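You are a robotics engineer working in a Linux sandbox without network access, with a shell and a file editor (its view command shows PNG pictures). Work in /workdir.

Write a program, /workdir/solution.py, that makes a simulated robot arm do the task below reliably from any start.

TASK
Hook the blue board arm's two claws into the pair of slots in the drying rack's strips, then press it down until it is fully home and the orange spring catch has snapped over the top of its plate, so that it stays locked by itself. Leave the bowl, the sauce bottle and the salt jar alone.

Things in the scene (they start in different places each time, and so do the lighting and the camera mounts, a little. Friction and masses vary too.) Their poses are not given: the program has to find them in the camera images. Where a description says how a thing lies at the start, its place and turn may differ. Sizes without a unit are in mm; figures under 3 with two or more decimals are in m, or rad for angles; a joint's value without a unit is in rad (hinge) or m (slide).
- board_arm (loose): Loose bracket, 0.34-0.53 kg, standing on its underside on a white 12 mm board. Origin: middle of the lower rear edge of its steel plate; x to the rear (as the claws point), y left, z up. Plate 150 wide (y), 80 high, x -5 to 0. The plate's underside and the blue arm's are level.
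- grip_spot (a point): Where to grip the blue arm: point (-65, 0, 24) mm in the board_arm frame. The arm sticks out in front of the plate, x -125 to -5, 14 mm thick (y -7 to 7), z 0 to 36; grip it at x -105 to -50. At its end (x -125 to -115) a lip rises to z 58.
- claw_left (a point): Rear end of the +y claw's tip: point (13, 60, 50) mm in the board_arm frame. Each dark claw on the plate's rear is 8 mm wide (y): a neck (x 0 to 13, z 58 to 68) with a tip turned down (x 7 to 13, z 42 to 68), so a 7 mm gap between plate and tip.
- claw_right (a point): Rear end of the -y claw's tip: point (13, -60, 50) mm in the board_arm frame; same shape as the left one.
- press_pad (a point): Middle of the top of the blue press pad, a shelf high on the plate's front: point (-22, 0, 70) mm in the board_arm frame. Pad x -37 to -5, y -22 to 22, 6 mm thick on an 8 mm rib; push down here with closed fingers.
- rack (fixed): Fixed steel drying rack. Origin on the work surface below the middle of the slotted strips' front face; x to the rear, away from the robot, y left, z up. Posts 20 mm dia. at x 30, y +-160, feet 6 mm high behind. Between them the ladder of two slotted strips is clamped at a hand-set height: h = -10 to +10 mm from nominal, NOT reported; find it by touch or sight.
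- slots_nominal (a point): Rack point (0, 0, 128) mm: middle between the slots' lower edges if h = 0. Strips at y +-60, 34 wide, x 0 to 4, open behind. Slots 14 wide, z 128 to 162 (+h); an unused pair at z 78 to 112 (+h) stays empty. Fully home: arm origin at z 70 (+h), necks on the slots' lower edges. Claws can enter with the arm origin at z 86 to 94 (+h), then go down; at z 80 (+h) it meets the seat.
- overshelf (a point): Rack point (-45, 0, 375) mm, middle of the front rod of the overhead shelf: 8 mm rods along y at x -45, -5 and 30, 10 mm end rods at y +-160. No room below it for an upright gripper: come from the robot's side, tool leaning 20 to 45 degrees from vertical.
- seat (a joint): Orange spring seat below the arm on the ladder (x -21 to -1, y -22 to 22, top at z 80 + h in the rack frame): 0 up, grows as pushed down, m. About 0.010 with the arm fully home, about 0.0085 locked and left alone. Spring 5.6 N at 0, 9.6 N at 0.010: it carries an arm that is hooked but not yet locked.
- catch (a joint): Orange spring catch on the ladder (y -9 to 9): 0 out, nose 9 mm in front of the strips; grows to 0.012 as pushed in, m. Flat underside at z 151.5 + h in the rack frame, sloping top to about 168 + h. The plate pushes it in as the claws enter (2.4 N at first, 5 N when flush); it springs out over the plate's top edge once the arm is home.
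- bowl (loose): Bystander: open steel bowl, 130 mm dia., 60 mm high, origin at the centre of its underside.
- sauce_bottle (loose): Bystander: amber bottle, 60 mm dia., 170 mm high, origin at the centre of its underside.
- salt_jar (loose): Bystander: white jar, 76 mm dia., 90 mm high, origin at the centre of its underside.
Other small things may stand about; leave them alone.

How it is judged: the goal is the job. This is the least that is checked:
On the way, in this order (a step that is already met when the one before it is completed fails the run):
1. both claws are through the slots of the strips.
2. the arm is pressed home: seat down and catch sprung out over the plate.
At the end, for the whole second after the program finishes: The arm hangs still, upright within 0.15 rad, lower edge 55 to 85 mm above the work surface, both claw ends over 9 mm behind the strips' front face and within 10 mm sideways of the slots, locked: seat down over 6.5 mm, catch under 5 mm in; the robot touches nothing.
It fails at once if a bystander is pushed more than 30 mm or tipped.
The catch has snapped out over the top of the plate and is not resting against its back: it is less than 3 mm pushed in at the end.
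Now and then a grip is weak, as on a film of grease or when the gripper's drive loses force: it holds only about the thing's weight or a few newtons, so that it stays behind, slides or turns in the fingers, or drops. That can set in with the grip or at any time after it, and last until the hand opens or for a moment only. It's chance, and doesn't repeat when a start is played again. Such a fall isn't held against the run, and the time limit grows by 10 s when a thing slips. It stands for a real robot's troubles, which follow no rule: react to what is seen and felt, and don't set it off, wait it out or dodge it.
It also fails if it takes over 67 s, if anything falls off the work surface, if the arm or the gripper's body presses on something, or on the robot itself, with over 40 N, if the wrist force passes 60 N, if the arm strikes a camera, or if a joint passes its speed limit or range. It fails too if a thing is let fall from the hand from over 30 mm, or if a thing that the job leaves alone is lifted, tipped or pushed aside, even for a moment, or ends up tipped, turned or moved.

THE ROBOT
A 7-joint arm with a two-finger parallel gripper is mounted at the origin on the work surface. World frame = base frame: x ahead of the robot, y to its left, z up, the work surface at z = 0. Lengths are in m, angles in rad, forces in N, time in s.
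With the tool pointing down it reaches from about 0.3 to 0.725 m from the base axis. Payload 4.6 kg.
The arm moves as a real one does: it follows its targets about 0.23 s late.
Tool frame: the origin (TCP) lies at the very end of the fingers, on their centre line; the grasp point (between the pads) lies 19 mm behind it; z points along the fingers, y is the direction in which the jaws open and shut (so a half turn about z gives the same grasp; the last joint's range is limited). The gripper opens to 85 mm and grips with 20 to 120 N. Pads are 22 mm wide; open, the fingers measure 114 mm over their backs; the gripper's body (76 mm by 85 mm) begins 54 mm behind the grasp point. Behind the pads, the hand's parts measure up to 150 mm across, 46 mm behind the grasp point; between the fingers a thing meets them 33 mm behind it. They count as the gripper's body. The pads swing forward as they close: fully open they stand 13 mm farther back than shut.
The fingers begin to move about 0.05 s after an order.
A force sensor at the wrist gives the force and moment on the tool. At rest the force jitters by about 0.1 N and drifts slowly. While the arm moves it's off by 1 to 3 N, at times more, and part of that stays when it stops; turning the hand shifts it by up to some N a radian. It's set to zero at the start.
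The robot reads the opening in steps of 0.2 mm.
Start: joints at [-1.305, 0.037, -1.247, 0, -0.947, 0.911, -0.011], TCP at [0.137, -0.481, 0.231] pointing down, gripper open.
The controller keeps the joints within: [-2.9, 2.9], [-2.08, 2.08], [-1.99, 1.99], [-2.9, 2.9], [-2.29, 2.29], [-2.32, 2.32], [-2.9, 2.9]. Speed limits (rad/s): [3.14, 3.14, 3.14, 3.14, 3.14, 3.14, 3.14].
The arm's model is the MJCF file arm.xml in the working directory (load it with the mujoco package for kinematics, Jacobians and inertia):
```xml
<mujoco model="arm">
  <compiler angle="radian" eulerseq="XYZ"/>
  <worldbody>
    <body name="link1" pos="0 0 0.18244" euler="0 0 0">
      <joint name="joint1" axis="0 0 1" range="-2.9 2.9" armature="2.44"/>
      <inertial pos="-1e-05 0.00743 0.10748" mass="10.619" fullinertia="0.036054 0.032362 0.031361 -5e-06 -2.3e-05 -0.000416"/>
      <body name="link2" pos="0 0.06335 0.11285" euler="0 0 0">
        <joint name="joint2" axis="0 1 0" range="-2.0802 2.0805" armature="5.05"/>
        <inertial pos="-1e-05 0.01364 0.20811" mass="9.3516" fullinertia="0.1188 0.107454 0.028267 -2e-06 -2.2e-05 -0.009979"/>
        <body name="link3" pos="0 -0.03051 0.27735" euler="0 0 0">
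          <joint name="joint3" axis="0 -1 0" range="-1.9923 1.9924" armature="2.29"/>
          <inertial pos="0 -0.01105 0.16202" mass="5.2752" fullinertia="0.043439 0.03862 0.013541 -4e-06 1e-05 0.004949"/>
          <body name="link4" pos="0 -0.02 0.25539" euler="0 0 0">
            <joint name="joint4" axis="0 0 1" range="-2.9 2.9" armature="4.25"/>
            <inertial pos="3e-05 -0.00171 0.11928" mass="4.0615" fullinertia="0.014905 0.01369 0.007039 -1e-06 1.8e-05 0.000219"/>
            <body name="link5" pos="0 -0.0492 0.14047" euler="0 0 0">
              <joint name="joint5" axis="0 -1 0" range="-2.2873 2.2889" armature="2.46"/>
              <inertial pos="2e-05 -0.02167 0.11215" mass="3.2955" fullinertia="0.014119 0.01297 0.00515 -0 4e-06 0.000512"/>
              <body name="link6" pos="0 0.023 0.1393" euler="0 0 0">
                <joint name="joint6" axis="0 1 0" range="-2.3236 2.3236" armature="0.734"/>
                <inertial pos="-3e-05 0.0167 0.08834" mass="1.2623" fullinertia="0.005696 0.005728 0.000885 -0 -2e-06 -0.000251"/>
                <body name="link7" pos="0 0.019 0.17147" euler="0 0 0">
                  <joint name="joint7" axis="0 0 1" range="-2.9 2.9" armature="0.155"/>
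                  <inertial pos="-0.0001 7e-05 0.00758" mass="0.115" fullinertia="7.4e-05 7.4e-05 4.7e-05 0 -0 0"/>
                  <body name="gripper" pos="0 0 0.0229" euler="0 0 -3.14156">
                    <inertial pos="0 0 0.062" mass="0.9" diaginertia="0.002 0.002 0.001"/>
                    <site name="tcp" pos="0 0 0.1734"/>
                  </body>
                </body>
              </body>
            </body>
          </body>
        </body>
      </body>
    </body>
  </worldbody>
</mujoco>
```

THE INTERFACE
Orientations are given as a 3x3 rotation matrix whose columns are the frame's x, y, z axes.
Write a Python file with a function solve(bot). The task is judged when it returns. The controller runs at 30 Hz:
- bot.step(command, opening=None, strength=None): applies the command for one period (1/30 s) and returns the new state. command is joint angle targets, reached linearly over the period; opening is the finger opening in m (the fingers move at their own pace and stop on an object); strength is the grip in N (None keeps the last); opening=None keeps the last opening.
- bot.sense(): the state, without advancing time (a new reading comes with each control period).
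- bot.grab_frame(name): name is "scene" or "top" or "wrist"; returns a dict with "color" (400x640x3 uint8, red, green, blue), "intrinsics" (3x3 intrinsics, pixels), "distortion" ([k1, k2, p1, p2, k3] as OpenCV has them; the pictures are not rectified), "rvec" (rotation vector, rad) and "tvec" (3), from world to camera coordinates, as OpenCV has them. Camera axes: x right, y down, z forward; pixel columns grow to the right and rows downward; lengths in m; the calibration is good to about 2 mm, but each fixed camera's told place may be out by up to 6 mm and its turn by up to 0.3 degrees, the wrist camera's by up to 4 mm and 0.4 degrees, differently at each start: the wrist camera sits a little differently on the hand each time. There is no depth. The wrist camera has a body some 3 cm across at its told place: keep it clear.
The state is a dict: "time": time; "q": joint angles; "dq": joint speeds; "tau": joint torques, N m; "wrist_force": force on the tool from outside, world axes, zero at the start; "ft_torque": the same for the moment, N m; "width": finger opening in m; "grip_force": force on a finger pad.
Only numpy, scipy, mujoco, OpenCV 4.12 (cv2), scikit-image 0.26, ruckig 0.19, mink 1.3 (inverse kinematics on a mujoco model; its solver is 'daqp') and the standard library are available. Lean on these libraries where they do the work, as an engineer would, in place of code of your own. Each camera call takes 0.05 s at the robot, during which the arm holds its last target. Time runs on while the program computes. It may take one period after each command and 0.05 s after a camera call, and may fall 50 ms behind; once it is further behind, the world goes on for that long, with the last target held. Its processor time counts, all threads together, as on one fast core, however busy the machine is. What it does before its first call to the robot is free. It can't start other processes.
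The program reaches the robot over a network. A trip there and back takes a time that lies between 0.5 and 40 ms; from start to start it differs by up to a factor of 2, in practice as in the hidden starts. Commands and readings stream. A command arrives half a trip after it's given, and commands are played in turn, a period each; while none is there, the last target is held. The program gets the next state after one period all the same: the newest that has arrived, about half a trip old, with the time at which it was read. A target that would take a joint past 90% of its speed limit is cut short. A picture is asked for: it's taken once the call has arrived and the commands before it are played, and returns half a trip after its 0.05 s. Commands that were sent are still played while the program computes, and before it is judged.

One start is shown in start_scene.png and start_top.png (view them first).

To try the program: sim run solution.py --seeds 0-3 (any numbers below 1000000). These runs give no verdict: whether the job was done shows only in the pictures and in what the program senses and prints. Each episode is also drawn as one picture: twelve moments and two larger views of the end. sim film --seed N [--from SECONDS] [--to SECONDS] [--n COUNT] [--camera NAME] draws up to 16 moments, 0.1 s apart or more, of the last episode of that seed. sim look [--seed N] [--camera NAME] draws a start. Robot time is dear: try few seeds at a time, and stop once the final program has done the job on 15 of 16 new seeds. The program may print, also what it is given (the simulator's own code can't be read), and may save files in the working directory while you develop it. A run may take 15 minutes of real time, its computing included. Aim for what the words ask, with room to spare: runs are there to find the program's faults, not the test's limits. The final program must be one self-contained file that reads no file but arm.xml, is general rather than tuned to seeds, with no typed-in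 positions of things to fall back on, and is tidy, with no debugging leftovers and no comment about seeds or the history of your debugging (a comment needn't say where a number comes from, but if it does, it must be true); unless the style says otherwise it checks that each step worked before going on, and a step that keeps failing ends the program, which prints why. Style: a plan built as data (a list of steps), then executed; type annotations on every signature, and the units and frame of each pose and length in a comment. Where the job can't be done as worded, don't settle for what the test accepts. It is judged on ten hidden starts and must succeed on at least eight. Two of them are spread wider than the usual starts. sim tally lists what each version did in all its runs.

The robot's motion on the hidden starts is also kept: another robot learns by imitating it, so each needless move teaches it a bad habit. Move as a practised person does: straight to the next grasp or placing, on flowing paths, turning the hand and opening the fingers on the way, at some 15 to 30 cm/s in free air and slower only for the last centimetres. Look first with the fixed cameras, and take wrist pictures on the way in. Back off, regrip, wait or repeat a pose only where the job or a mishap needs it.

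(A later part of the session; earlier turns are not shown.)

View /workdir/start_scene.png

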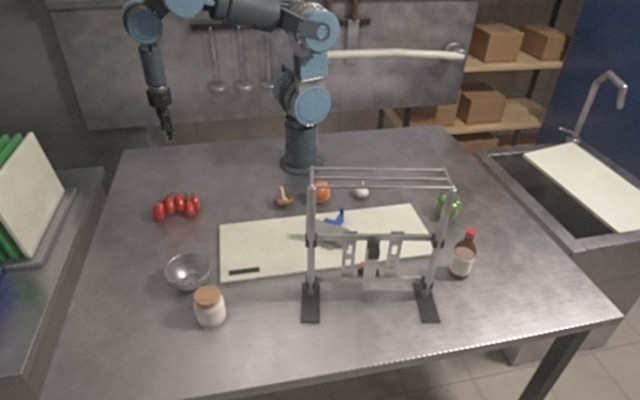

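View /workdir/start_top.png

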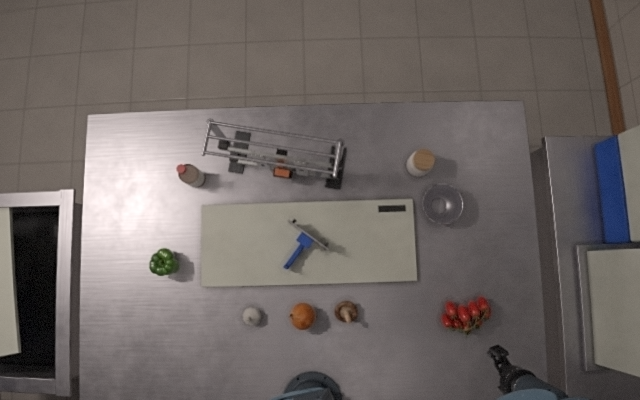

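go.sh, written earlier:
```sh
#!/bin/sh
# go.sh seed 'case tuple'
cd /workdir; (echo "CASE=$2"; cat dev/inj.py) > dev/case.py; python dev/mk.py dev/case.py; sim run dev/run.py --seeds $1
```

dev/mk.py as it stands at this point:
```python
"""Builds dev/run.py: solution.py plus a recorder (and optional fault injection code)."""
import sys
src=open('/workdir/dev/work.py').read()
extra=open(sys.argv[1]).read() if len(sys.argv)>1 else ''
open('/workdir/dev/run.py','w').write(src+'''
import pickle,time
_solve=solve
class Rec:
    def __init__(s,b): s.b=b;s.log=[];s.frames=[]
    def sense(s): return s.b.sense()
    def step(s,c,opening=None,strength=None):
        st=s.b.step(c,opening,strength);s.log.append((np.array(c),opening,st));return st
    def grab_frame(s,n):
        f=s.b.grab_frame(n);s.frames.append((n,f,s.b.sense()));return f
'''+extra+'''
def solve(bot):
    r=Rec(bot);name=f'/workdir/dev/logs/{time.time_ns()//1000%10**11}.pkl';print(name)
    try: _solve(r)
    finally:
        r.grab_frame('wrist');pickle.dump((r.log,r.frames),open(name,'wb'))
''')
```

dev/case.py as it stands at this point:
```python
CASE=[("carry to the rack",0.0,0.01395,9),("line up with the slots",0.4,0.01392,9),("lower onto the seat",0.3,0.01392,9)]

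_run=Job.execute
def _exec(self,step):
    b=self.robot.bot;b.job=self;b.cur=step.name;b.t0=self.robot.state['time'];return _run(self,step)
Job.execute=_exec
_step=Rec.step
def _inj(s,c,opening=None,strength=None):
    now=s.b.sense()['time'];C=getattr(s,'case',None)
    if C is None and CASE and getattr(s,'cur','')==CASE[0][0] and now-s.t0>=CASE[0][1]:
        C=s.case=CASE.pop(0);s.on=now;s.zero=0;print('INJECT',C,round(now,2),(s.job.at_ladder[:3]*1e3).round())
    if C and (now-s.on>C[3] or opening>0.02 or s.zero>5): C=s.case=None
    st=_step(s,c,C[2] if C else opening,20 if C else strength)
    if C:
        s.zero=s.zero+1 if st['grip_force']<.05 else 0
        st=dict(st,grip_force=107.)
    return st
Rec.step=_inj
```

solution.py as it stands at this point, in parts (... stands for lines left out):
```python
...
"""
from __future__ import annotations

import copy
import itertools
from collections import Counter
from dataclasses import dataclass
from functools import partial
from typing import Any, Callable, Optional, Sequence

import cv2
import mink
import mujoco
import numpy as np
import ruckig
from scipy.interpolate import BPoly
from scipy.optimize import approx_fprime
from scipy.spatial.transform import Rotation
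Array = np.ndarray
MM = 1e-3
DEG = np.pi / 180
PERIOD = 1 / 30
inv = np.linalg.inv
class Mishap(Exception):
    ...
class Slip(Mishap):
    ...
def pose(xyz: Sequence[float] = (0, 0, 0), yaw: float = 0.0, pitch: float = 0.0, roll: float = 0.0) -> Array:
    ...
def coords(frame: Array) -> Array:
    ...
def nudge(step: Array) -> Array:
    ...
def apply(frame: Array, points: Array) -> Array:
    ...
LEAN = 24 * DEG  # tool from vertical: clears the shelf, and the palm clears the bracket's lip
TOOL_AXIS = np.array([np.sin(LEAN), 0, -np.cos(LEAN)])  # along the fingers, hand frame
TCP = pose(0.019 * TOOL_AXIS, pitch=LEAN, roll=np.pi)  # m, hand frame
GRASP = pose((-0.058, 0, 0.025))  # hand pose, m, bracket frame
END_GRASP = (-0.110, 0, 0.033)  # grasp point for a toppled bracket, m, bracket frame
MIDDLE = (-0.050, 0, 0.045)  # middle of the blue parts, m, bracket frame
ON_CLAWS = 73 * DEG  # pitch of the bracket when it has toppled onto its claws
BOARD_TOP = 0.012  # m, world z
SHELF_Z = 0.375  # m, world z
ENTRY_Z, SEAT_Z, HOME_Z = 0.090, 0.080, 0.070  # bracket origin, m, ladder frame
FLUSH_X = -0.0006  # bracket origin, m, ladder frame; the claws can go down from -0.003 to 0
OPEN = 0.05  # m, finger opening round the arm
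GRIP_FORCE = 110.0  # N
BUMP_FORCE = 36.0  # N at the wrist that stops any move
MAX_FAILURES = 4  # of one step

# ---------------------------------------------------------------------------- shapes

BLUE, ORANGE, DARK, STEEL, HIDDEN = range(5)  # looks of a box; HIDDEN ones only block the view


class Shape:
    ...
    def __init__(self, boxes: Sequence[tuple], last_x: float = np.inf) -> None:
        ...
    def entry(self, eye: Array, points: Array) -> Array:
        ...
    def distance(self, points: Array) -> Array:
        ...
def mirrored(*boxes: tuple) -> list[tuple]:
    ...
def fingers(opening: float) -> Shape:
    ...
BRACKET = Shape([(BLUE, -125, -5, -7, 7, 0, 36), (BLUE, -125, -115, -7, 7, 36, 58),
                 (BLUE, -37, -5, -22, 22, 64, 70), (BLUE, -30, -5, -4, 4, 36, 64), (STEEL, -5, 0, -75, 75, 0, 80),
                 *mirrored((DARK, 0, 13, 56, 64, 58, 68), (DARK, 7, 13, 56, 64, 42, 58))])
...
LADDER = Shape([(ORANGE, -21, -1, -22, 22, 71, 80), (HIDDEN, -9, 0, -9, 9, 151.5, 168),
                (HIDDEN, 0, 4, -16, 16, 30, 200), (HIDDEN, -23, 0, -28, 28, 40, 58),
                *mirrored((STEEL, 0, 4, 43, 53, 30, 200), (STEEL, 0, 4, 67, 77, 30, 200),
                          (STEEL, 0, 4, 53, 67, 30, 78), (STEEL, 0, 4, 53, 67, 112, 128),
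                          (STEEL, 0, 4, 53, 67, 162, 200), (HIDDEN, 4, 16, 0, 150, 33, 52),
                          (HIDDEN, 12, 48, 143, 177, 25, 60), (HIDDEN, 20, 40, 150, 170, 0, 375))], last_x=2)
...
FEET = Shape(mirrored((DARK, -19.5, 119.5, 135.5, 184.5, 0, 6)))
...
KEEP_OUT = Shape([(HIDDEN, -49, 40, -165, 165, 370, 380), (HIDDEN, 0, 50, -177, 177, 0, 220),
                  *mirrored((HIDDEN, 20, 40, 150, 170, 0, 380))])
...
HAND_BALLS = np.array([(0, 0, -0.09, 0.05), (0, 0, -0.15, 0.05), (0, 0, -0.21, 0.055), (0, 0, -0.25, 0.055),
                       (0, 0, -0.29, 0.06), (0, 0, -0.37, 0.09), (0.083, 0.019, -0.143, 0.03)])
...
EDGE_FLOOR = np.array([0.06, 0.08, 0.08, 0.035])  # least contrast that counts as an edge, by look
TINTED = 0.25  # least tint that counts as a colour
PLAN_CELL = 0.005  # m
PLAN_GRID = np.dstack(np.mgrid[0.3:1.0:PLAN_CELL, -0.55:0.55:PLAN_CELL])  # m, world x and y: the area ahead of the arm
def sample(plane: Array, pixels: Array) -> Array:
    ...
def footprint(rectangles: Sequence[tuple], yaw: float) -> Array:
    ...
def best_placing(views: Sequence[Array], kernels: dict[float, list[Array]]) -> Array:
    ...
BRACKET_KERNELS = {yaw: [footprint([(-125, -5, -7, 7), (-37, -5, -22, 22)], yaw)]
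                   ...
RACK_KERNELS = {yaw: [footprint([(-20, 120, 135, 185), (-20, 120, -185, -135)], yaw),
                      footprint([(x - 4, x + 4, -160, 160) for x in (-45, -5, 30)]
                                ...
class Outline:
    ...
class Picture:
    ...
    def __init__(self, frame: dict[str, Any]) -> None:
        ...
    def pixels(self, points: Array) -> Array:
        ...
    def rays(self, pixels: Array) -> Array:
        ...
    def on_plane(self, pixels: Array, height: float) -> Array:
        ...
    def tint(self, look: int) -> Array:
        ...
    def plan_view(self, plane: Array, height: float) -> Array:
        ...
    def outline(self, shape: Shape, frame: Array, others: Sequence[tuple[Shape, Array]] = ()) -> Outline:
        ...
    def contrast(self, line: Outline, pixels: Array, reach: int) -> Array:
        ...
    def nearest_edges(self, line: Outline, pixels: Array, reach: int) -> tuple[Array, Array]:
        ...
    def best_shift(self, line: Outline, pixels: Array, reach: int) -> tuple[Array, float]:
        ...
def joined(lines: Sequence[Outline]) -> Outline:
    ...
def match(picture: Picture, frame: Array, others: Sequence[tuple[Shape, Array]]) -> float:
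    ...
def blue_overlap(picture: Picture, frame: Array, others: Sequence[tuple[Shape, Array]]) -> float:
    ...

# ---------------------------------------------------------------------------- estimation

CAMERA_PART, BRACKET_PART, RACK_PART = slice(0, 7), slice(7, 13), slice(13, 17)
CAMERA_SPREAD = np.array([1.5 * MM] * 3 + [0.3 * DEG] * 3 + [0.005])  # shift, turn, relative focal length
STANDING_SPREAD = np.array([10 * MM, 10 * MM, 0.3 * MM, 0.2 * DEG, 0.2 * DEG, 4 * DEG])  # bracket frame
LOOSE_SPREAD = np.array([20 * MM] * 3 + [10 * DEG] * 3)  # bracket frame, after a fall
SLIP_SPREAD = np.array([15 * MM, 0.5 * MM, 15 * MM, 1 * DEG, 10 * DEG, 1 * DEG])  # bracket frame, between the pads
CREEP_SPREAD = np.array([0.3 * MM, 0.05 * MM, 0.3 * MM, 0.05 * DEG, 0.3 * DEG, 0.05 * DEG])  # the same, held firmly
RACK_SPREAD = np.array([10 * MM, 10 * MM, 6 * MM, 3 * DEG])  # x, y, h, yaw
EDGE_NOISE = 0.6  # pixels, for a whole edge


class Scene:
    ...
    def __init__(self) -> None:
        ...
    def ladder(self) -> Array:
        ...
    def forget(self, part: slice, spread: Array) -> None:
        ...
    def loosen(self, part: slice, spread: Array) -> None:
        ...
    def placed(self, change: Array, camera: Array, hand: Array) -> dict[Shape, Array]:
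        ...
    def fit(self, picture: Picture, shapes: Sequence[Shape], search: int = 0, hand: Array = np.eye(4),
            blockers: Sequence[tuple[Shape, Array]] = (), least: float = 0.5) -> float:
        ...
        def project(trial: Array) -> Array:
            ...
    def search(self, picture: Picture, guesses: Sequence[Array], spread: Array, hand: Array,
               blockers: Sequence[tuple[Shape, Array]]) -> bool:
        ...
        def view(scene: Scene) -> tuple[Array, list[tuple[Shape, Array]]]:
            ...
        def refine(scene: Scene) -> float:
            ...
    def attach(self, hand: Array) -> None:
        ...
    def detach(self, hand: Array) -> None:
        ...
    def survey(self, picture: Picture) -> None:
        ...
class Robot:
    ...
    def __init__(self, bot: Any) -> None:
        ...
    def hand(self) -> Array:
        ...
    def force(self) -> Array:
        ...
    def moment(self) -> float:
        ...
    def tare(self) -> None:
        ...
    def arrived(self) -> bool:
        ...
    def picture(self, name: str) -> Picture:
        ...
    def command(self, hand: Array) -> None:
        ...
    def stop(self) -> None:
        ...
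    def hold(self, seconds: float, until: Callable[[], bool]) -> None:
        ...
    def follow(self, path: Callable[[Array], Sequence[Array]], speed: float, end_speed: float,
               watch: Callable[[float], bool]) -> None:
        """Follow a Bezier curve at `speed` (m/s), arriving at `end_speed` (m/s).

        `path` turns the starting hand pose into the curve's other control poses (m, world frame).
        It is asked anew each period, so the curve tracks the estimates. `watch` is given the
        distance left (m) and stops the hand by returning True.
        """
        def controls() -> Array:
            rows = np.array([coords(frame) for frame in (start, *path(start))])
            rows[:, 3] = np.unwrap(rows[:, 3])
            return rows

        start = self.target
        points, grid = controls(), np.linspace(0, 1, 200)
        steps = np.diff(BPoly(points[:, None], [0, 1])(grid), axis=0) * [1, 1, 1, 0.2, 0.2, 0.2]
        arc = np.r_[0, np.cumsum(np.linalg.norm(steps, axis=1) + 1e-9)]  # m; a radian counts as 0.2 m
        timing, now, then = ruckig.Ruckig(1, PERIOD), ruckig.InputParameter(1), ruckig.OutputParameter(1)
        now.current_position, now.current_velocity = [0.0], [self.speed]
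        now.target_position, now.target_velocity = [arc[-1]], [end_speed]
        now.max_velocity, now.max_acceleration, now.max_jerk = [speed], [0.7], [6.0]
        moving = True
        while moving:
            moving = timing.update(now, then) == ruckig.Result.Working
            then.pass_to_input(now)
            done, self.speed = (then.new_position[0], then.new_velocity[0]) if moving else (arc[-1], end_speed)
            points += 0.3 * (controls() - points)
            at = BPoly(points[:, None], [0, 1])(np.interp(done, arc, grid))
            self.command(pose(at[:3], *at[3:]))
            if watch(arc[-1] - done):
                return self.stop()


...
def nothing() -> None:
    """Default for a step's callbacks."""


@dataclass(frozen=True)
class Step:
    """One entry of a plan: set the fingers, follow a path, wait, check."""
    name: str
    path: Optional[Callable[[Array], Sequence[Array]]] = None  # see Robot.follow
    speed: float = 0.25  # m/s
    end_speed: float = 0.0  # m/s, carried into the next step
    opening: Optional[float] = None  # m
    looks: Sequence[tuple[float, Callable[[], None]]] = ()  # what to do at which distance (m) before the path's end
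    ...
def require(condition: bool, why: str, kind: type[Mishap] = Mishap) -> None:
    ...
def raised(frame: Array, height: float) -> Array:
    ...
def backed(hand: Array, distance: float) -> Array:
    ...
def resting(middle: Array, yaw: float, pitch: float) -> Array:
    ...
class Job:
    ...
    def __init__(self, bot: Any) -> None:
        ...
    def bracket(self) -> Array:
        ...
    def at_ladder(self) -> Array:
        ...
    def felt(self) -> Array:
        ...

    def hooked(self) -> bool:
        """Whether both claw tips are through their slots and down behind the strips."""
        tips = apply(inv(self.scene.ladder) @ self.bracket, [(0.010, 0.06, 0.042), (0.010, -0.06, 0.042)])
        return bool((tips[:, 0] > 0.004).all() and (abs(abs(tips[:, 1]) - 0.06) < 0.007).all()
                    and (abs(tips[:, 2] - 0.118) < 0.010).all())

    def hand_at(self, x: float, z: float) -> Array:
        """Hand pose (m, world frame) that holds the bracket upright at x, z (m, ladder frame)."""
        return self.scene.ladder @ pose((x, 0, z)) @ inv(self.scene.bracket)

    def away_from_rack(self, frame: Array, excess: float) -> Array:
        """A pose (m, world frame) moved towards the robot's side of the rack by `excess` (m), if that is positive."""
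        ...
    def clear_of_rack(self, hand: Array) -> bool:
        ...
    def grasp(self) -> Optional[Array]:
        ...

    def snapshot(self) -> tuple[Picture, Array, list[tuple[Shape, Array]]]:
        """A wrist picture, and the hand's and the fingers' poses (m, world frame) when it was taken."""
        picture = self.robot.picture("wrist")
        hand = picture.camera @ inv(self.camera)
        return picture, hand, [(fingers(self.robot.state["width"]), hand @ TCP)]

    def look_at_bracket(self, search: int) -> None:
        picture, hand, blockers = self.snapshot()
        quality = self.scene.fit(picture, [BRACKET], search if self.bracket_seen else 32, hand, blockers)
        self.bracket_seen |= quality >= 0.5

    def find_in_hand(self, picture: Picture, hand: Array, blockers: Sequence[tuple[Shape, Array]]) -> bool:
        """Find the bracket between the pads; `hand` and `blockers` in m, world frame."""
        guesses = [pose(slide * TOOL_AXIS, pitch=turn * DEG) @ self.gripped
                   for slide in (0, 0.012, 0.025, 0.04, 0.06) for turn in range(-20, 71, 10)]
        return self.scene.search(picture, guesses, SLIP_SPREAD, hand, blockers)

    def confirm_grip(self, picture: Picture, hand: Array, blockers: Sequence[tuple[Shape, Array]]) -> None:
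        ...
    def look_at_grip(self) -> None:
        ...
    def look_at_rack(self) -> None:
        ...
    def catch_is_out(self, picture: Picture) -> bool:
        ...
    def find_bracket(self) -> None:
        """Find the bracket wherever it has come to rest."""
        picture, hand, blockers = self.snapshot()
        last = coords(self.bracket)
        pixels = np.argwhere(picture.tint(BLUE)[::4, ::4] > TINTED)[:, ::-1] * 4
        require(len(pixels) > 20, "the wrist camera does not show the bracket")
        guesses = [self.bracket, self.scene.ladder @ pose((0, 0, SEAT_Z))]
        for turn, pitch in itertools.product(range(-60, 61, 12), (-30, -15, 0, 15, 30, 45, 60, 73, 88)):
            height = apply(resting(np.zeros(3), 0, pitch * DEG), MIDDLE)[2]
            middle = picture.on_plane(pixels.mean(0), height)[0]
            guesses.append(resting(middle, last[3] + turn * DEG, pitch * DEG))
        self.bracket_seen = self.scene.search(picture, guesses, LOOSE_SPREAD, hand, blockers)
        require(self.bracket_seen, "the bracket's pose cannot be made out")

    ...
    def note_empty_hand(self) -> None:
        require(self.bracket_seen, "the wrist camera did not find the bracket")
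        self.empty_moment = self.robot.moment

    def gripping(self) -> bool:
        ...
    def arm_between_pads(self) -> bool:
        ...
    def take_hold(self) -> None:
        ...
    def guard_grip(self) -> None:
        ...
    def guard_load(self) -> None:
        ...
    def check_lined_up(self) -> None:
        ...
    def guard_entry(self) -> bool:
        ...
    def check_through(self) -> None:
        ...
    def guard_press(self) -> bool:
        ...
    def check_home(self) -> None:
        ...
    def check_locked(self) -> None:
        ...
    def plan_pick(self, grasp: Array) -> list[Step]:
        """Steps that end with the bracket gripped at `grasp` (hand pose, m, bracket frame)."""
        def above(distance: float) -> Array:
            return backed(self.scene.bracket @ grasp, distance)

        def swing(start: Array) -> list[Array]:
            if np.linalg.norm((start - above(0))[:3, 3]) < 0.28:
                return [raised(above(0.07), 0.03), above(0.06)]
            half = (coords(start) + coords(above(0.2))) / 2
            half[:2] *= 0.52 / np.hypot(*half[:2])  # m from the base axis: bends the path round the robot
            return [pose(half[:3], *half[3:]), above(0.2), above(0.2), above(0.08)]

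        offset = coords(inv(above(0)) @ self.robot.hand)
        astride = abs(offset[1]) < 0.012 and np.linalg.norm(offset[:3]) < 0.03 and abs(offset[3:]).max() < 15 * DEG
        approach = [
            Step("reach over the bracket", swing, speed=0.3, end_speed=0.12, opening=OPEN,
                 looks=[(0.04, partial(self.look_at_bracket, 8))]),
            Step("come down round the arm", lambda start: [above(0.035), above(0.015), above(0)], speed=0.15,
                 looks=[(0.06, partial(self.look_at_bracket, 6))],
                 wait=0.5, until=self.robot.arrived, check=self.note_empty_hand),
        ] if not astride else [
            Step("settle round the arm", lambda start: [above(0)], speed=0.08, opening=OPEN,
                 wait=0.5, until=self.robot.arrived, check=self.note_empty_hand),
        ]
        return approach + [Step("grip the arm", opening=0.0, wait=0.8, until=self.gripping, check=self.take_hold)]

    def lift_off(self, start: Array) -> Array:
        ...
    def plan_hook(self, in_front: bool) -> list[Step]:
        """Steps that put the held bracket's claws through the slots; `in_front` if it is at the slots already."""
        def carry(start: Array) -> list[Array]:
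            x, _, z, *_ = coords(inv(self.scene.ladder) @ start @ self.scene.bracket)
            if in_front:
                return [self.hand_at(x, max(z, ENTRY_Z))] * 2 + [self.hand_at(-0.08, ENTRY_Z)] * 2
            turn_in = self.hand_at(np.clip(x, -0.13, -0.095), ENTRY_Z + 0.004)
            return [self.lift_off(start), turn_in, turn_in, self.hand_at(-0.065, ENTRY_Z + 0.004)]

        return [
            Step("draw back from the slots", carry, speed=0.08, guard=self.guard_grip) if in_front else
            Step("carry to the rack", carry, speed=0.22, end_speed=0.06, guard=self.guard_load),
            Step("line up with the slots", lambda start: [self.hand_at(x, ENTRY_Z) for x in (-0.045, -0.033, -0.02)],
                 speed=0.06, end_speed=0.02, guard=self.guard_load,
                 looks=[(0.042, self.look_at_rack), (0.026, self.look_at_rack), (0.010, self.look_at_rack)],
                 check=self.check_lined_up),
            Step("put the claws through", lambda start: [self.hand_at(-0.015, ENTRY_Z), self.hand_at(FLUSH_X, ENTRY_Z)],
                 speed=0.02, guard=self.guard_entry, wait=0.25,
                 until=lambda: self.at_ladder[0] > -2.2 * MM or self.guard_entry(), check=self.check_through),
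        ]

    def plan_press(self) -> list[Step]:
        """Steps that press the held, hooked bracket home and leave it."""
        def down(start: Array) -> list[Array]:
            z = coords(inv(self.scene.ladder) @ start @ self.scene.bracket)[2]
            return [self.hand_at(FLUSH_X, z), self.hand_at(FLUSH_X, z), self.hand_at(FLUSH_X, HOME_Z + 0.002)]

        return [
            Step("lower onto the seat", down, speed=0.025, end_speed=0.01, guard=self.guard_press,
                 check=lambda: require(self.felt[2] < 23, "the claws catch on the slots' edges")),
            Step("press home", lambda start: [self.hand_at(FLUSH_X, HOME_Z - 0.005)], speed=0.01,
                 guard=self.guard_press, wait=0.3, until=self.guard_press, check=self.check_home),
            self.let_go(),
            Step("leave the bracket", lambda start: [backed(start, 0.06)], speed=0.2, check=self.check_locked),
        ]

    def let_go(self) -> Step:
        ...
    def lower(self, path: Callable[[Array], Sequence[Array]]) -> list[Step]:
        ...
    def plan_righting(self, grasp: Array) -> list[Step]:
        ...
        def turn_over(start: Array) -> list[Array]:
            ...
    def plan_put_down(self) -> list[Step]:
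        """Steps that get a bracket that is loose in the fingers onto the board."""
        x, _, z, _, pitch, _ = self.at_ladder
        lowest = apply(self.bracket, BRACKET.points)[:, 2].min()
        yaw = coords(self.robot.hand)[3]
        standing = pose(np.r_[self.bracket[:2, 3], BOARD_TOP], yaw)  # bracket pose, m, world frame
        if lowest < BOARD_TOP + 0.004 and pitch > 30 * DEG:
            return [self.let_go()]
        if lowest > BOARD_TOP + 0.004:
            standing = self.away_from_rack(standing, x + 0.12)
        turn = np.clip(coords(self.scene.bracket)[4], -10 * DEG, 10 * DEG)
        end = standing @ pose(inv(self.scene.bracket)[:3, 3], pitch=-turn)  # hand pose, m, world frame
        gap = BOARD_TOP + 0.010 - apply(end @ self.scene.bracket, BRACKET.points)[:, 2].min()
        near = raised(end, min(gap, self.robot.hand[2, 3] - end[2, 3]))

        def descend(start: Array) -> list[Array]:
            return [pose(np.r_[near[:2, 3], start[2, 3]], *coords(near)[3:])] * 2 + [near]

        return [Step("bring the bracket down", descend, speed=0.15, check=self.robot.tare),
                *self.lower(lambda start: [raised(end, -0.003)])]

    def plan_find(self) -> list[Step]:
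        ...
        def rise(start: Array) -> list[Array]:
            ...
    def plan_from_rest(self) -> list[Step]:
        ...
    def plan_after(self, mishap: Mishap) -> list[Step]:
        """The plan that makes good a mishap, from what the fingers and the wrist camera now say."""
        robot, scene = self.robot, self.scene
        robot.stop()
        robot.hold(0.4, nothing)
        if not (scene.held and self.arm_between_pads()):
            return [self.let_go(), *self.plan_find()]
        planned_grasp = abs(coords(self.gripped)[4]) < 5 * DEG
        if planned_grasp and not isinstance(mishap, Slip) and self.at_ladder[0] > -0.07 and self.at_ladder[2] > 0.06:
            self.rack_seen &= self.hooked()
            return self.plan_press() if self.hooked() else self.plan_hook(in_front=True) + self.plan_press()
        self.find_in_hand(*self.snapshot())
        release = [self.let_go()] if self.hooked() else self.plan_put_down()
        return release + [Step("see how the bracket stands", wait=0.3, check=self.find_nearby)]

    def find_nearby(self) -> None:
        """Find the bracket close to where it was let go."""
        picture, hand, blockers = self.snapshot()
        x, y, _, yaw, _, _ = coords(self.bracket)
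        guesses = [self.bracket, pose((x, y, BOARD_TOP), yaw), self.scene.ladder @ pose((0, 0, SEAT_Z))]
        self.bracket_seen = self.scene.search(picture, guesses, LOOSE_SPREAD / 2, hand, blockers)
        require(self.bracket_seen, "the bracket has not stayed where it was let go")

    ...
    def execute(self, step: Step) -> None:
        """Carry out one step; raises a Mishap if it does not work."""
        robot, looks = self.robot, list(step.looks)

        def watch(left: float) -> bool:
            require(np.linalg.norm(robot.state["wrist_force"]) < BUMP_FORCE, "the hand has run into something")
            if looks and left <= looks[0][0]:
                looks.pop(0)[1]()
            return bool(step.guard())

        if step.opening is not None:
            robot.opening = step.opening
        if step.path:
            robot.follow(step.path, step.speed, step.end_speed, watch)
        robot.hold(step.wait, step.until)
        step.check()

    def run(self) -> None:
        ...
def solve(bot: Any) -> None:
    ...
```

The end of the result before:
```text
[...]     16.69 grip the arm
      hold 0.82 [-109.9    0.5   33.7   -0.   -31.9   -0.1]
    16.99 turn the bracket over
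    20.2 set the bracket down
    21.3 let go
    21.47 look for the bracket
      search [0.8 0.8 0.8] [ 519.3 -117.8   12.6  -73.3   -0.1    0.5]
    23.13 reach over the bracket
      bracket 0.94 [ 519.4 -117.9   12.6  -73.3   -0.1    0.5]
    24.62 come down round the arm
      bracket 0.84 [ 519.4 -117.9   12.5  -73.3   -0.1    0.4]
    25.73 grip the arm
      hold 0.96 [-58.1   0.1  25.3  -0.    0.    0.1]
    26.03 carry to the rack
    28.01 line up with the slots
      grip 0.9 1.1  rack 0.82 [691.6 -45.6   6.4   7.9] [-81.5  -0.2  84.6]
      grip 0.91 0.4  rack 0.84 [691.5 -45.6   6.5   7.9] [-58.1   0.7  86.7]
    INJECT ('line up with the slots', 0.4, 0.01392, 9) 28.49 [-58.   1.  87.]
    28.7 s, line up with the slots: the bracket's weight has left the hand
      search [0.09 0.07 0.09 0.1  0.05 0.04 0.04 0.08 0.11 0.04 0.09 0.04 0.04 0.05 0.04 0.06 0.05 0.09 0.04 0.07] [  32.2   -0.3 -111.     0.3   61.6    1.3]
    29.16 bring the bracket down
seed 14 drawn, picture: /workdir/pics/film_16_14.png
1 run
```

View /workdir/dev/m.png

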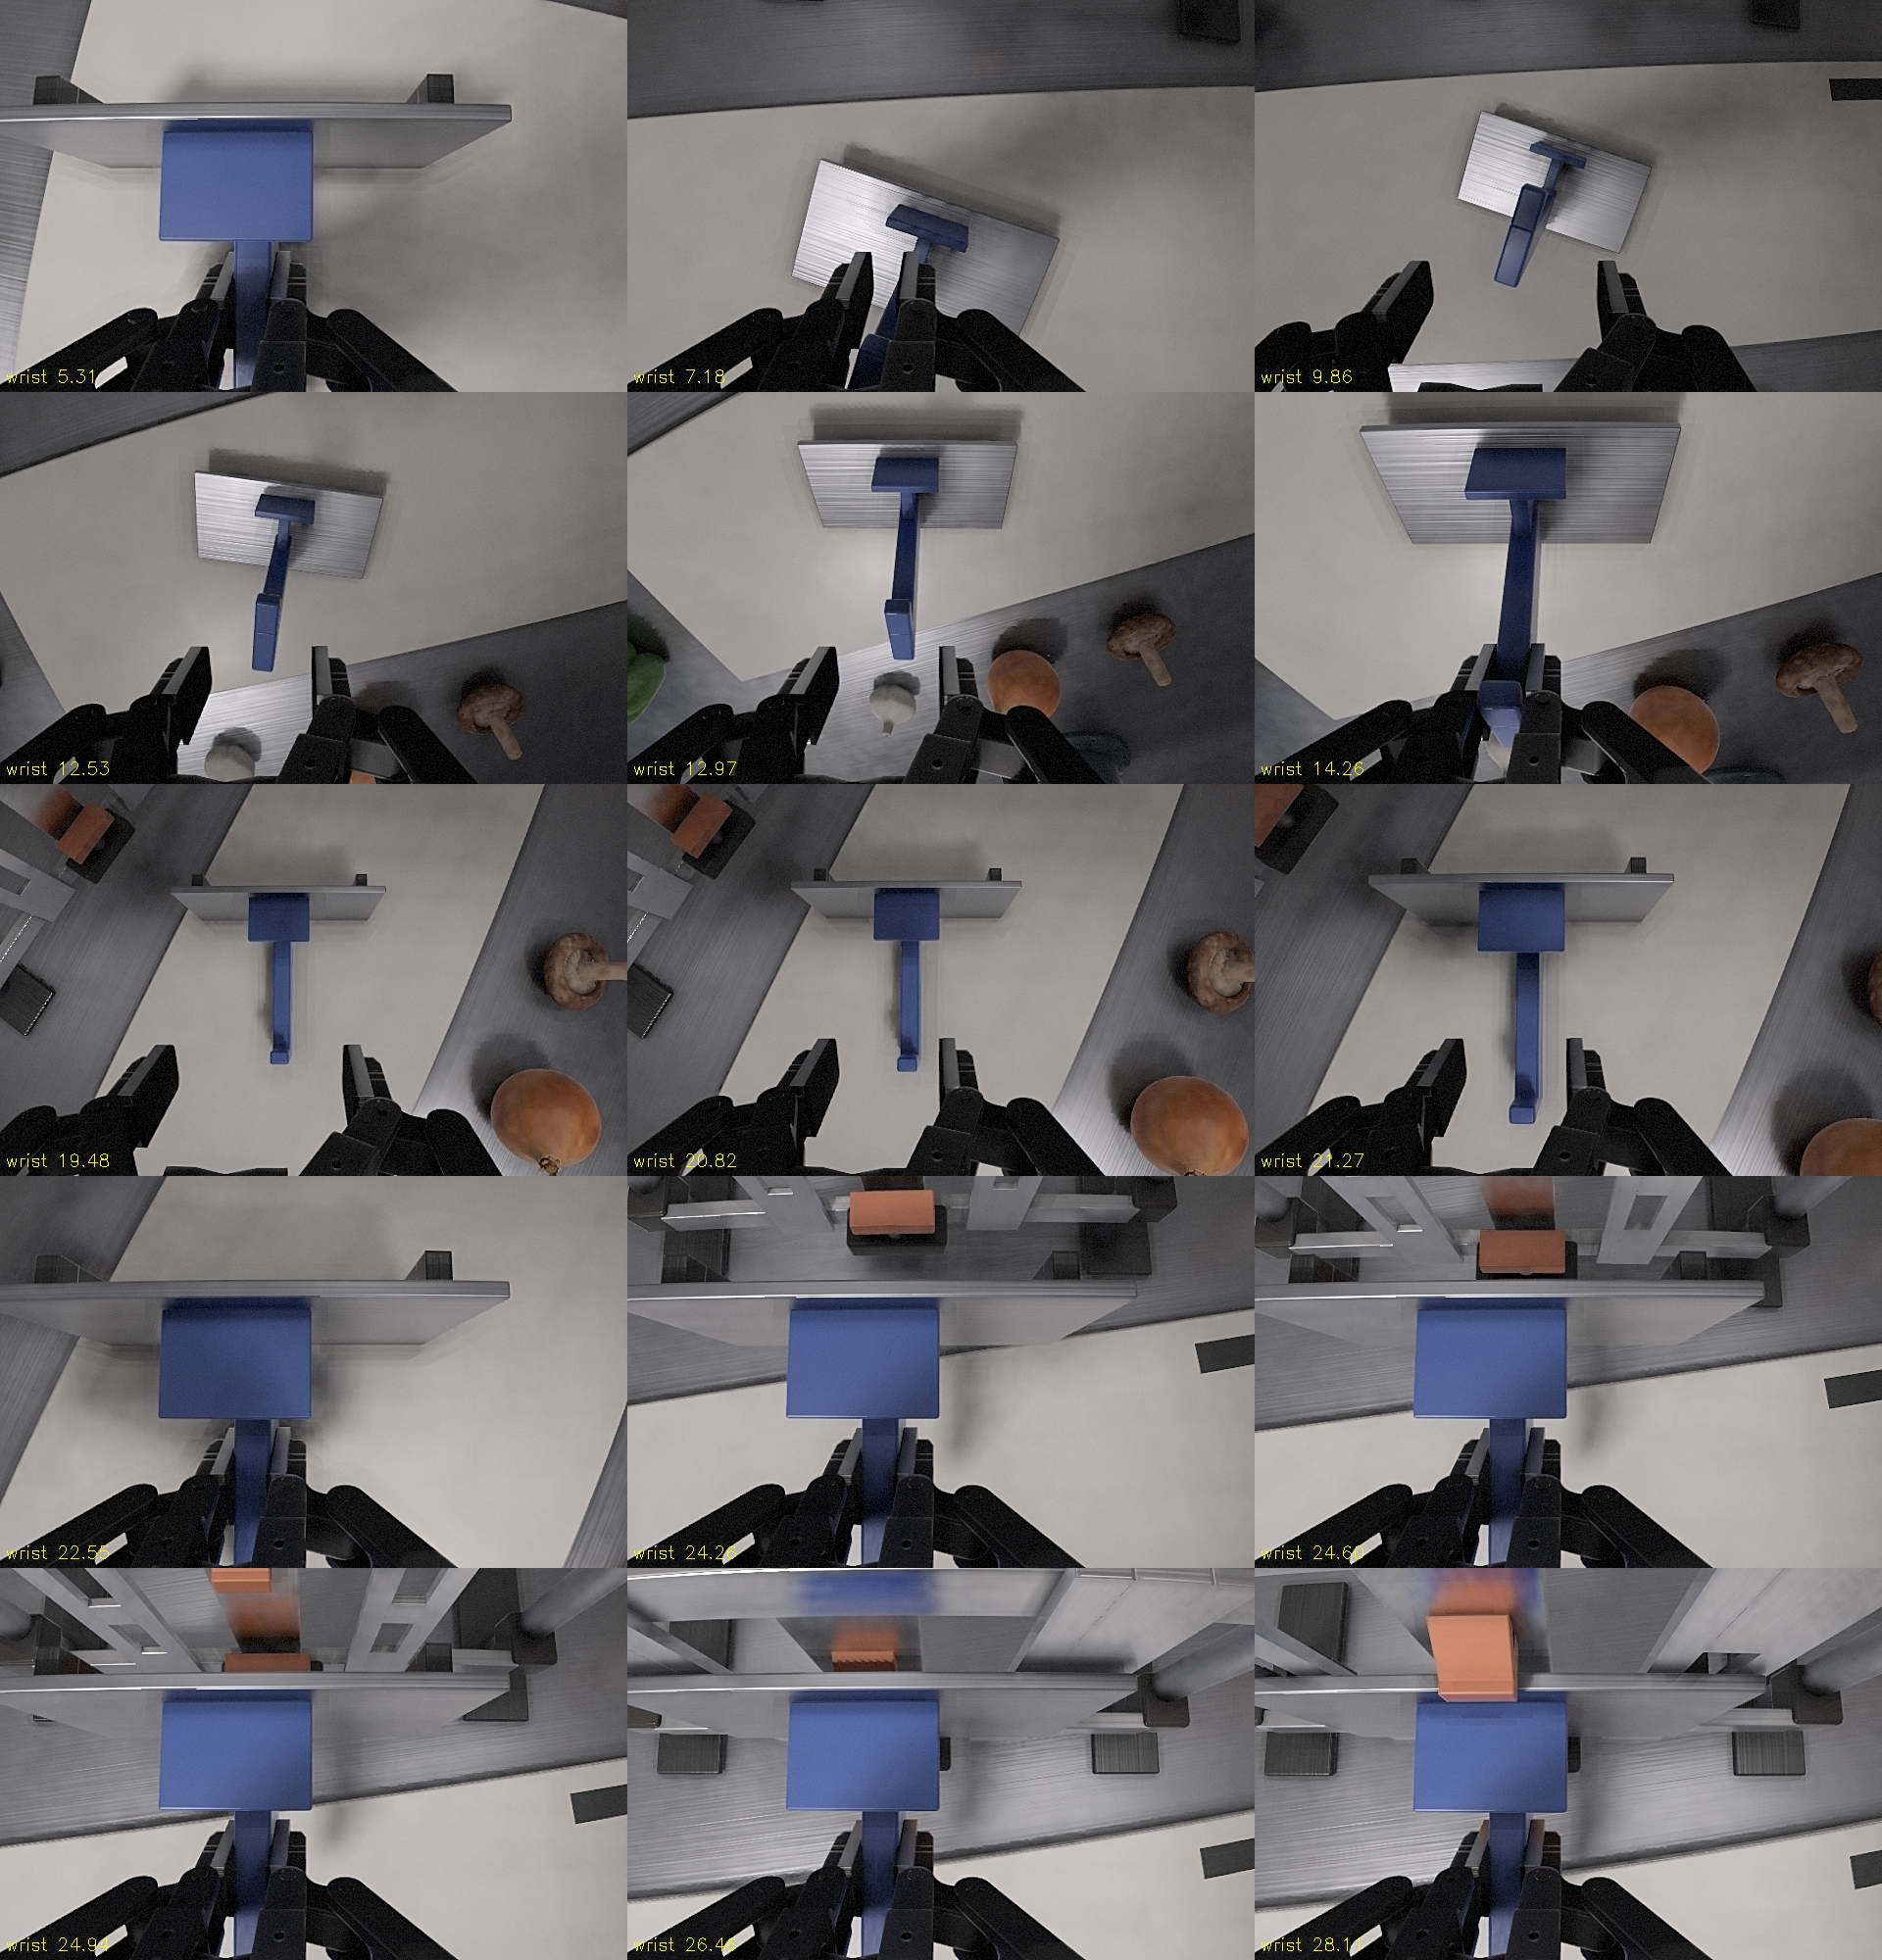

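```bash
cd /workdir; sim film --seed 14 --from 28.4 --to 31.4 --n 16 --camera wrist; sim film --seed 14 --from 4.9 --to 7.9 --n 16 --camera wrist
```

```text
picture: /workdir/pics/part_1_14.png
picture: /workdir/pics/part_2_14.png
```

View /workdir/pics/part_1_14.png

View /workdir/pics/part_2_14.png

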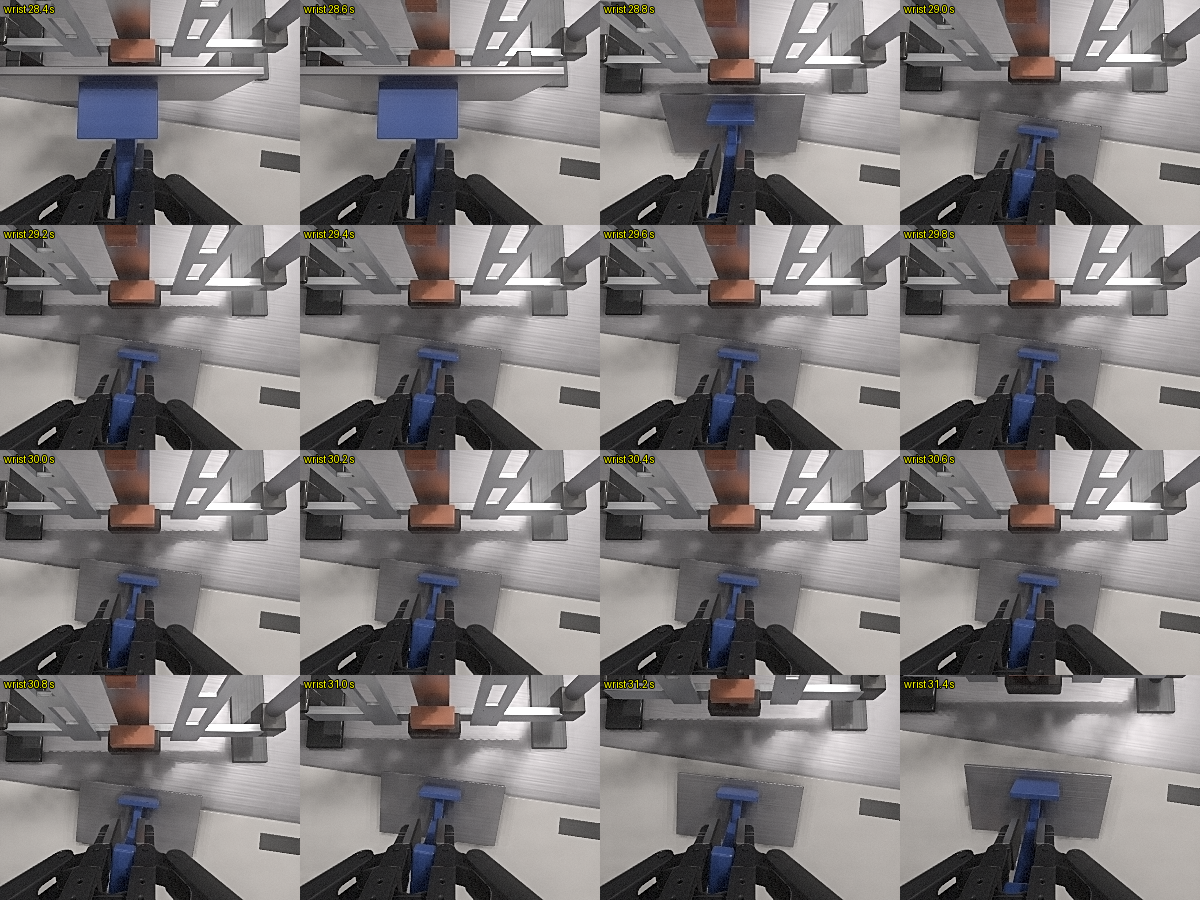

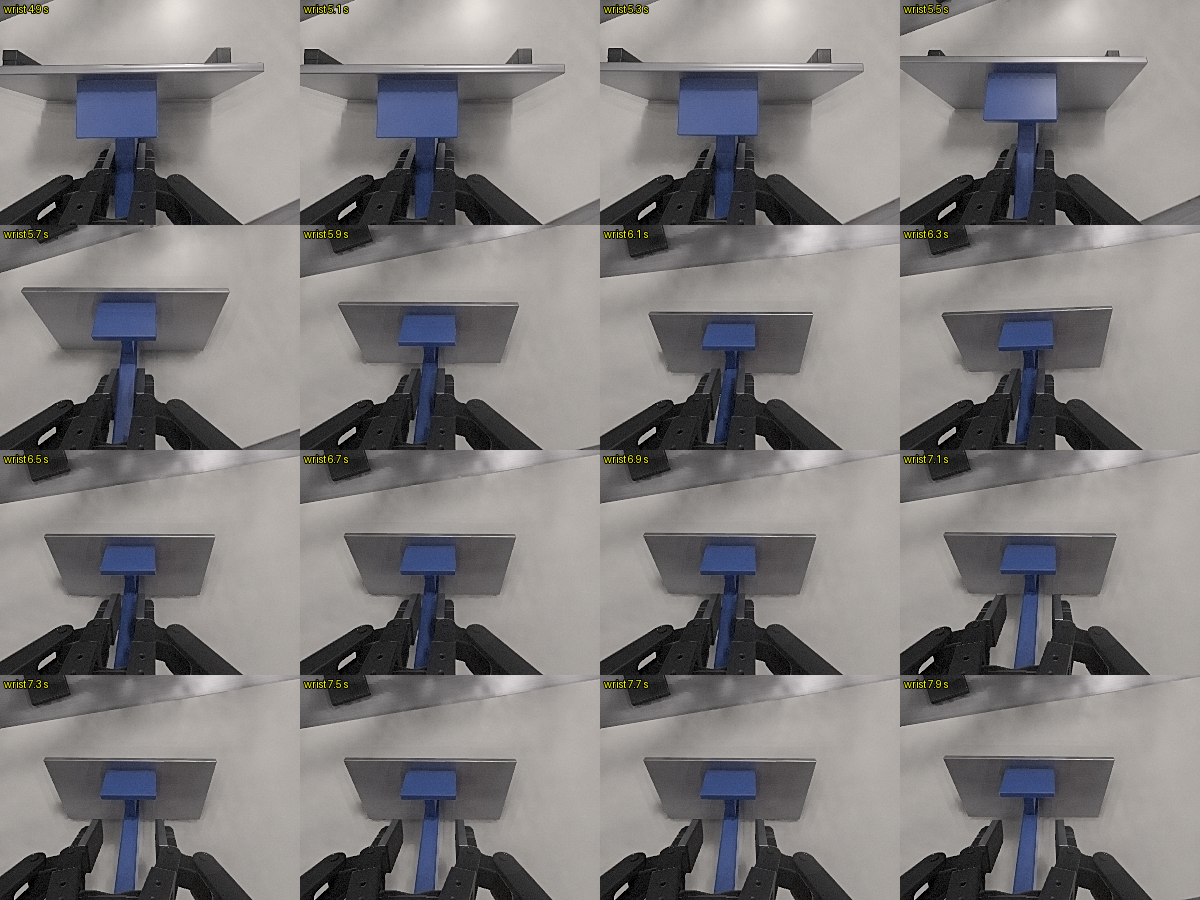

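```bash
cd /workdir; python - <<'E'
s=open('dev/work.py').read()
def rep(a,b,n=1):
    global s
    assert s.count(a)>=1,a
    s=s.replace(a,b)
rep('''        guesses = [pose(slide * TOOL_AXIS, pitch=turn * DEG) @ self.gripped
                   for slide in (0, 0.012, 0.025, 0.04, 0.06) for turn in range(-20, 71, 10)]
        return self.scene.search(picture, guesses, SLIP_SPREAD, hand, blockers)''','''        pinched = [(-0.058, 0.025), (-0.065, 0.042), (-0.085, 0.025), (-0.09, 0.048), (-0.11, 0.02), (-0.115, 0.045),
                   (-0.135, 0.03)]  # x, z of the grasp point, m, bracket frame
        guesses = [inv(pose((x, 0, z), pitch=-turn * DEG)) for x, z in pinched for turn in range(-20, 91, 10)]
        return self.scene.search(picture, guesses, SLIP_SPREAD, hand, blockers)''')
rep("SLIP_SPREAD = np.array([15 * MM, 0.5 * MM, 15 * MM, 1 * DEG, 10 * DEG, 1 * DEG])","SLIP_SPREAD = np.array([15 * MM, 3 * MM, 15 * MM, 4 * DEG, 10 * DEG, 4 * DEG])")
# marks
rep("watch: Callable[[float], bool]) -> None:","watch: Callable[[float, float], bool]) -> None:")
rep("distance left (m) and stops","distance covered and the curve's length (m), and stops")
rep("if watch(arc[-1] - done):","if watch(done, arc[-1]):")
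rep("()  # what to do at which distance (m) before the path's end","()  # where on the path (m; negative: from its end) to look\n    force_limit: float = 14.0  # N of change at the wrist that counts as running into something")
rep('''        robot, looks = self.robot, list(step.looks)

        def watch(left: float) -> bool:
            require(np.linalg.norm(robot.state["wrist_force"]) < BUMP_FORCE, "the hand has run into something")
            if looks and left <= looks[0][0]:
                looks.pop(0)[1]()
            return bool(step.guard())
''','''        robot, looks, before = self.robot, list(step.looks), self.robot.state["wrist_force"]

        def watch(done: float, length: float) -> bool:
            if step.guard():
                return True
            require(np.linalg.norm(robot.state["wrist_force"] - before) < step.force_limit, "the hand has run into something")
            if looks and done >= looks[0][0] + length * (looks[0][0] < 0):
                looks.pop(0)[1]()
            return False
''')
rep("BUMP_FORCE = 36.0  # N at the wrist that stops any move\n","")
rep("looks=[(0.04, partial(self.look_at_bracket, 8))]","looks=[(-0.04, self.look_at_bracket)]")
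rep("looks=[(0.06, partial(self.look_at_bracket, 6))]","looks=[(-0.06, self.confirm_bracket)]")
rep("from functools import partial\n","")
rep('''    def look_at_bracket(self, search: int) -> None:
        picture, hand, blockers = self.snapshot()
        quality = self.scene.fit(picture, [BRACKET], search if self.bracket_seen else 32, hand, blockers)
        self.bracket_seen |= quality >= MATCHED
''','''    def confirm_bracket(self) -> None:
        require(self.look_at_bracket(), "the bracket is not where it was seen")

    def look_at_bracket(self) -> bool:
        picture, hand, blockers = self.snapshot()
        quality = self.scene.fit(picture, [BRACKET], 32, hand, blockers)
''')
rep('''57.3]).round(1))  #DBG

    def find_in_hand''','''57.3]).round(1))  #DBG
        return quality >= MATCHED

    def find_in_hand''')
rep("looks: Sequence[tuple[float, Callable[[], None]]]","looks: Sequence[tuple[float, Callable[[], Any]]]")
rep("        self.bracket_seen = False\n","")
rep('''        require(self.bracket_seen, "the wrist camera did not find the bracket")\n''','''        require(self.robot.arrived(), "the hand has not reached the arm")\n''')
rep("wait=0.5, until=self.robot.arrived, check=self.note_empty_hand","wait=0.8, until=self.robot.arrived, check=self.note_empty_hand")
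rep('''        self.bracket_seen = self.scene.search(picture, guesses, LOOSE_SPREAD, hand, blockers)
        require(self.bracket_seen, "the bracket's pose cannot be made out")''','''        require(self.scene.search(picture, guesses, LOOSE_SPREAD, hand, blockers), "the bracket's pose is unclear")''')
rep('''        self.bracket_seen = self.scene.search(picture, guesses, LOOSE_SPREAD / 2, hand, blockers)
        require(self.bracket_seen, "the bracket has not stayed where it was let go")''','''        require(self.scene.search(picture, guesses, LOOSE_SPREAD / 2, hand, blockers) and self.astride(),
                "the bracket has not stayed between the fingers")''')
rep('''        offset = coords(inv(above(0)) @ self.robot.hand)
        far = np.linalg.norm(offset[:3]) > 0.28
        astride = abs(offset[1]) < 0.012 and np.linalg.norm(offset[:3]) < 0.03 and abs(offset[3:]).max() < 15 * DEG
''','''        far = np.linalg.norm((above(0) - self.robot.hand)[:3, 3]) > 0.28
''')
rep("] if not astride else [","] if not self.astride() else [")
rep('''    def hand_at(''','''    def astride(self) -> bool:
        """Whether the open fingers are round the arm, near the planned grasp."""
        offset = coords(inv(self.bracket @ GRASP) @ self.robot.hand)
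        return bool(abs(offset[1]) < 0.012 and np.linalg.norm(offset[:3]) < 0.03 and abs(offset[3:]).max() < 14 * DEG)

    def hand_at(''')
rep("[(0.042, self.look_at_rack), (0.026, self.look_at_rack), (0.010, self.look_at_rack)]","[(mark, self.look_at_rack) for mark in (-0.042, -0.026, -0.010)]")
rep('''speed=0.22, end_speed=0.06, guard=self.guard_load),''','''speed=0.22, end_speed=0.06, guard=self.guard_load, force_limit=25,
                 looks=[(0.025, self.look_at_grip)]),''')
rep('''speed=0.08, guard=self.guard_grip) if''','''speed=0.08, guard=self.guard_grip, force_limit=25) if''')
rep("end_speed=0.01, guard=self.guard_press,","end_speed=0.01, guard=self.guard_press, force_limit=30,")
rep("guard=self.guard_press, wait=0.3,","guard=self.guard_press, force_limit=25, wait=0.3,")
rep("speed=0.18, guard=self.guard_grip,\n","speed=0.18, guard=self.guard_grip, force_limit=25,\n")
rep('''        if not self.find_in_hand(*self.snapshot()) and not self.loaded():
            return [self.let_go(), *self.plan_find()]
''','''        if not self.find_in_hand(*self.snapshot()):
            robot.tare()
            release = self.lower(lambda start: [raised(start, 0.04 - start[2, 3])]) if self.loaded() else [self.let_go()]
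            return release + self.plan_find()
''')
rep('''        if lowest < BOARD_TOP + 0.004 and pitch > 30 * DEG:
            return [self.let_go()]
''','''        if lowest < BOARD_TOP + 0.006 and pitch > 30 * DEG:
            return [self.let_go(), *self.plan_find()]
''')
rep('''                *self.lower(lambda start: [raised(end, -0.003)])]''','''                *self.lower(lambda start: [raised(end, -0.003)]), self.see_nearby()]''')
rep('''        release = [self.let_go()] if self.hooked() else self.plan_put_down()
        return release + [Step("see how the bracket stands", wait=0.3, check=self.find_nearby)]
''','''        return [self.let_go(), self.see_nearby()] if self.hooked() else self.plan_put_down()

    def see_nearby(self) -> Step:
        return Step("see how the bracket stands", wait=0.3, check=self.find_nearby)
''')
open('dev/work.py','w').write(s)
s=open('dev/mk.py').read()
s=s.replace("s.frames.append((n,f,s.b.sense()));return f","s.frames.append((n,f,s.b.sense()));return f")
open('dev/mk.py','w').write(s)
E
dev/go.sh 14 '[("carry to the rack",0.0,0.01395,9),("line up with the slots",0.4,0.01392,9),("lower onto the seat",0.3,0.01392,9)]'
```

```text
seed 14: ran (17.37 s, 2.48 s of it while the program computed)
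  peaks (forces smoothed over 0.04 s; joint_speed as a share of its limit): {'wrist_N': 15.84, 'joint_speed': 0.36}
  printed:
    /workdir/dev/logs/16945335602.pkl
    survey 0.91 [ 0.505  0.092  0.012 -0.416  0.     0.   ] [ 0.694 -0.039  0.     0.145]
    0.0 reach over the bracket
      bracket 0.83 [503.5  86.8  12.  -24.2   0.    0. ]
    3.67 come down round the arm
      bracket 0.84 [503.3  85.5  12.  -24.3   0.    0. ]
    4.78 grip the arm
      hold 1.0 [-58.5   0.2  25.   -0.1   0.   -0. ]
    5.08 carry to the rack
    INJECT ('carry to the rack', 0.0, 0.01395, 9) 5.17 [-168.  155.   12.]
      grip 0.54 4.55.5 s, carry to the rack: the bracket has shifted in the fingers
      search [0.9  0.9  0.62] [ 57.1  -0.3 -29.5  -0.2   2.9   0.1]
    6.01 bring the bracket down
    7.04 set the bracket down
    7.64 let go
    7.81 see how the bracket stands
      search [0.86 0.86 0.  ] [504.2  83.7  12.4 -24.   -0.7   0.1]
    8.11 settle round the arm
    8.7 grip the arm
      hold 0.98 [-57.8   0.1  25.1   0.   -0.5  -0. ]
    9.0 carry to the rack
    9.3 s, carry to the rack: the hand has run into something
      search [0.9  0.65 0.89] [ 57.4  -0.1 -25.7  -0.    0.8   0. ]
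    9.78 bring the bracket down
    10.53 set the bracket down
    10.97 let go
    11.13 see how the bracket stands
      search [0.87 0.87 0.  ] [505.   83.8  12.4 -23.9  -0.1   0.2]
    11.43 settle round the arm
    11.97 grip the arm
      hold 1.0 [-58.2   0.1  25.2   0.   -0.1  -0. ]
    12.28 carry to the rack
    12.6 s, carry to the rack: the hand has run into something
      search [0.91 0.6  0.91] [ 58.1  -0.1 -25.4  -0.    0.2   0. ]
    13.03 bring the bracket down
    13.87 set the bracket down
    14.17 let go
    14.33 see how the bracket stands
      search [0.89 0.89 0.  ] [505.2  83.3  12.4 -24.   -0.1   0.2]
    14.63 settle round the arm
    15.08 grip the arm
      hold 0.99 [-58.1   0.1  25.2   0.   -0.   -0. ]
    15.38 carry to the rack
    15.7 s, carry to the rack: the hand has run into something
    Giving up: 'carry to the rack' keeps failing: the hand has run into something
seed 14 drawn, picture: /workdir/pics/film_17_14.png
1 run
```

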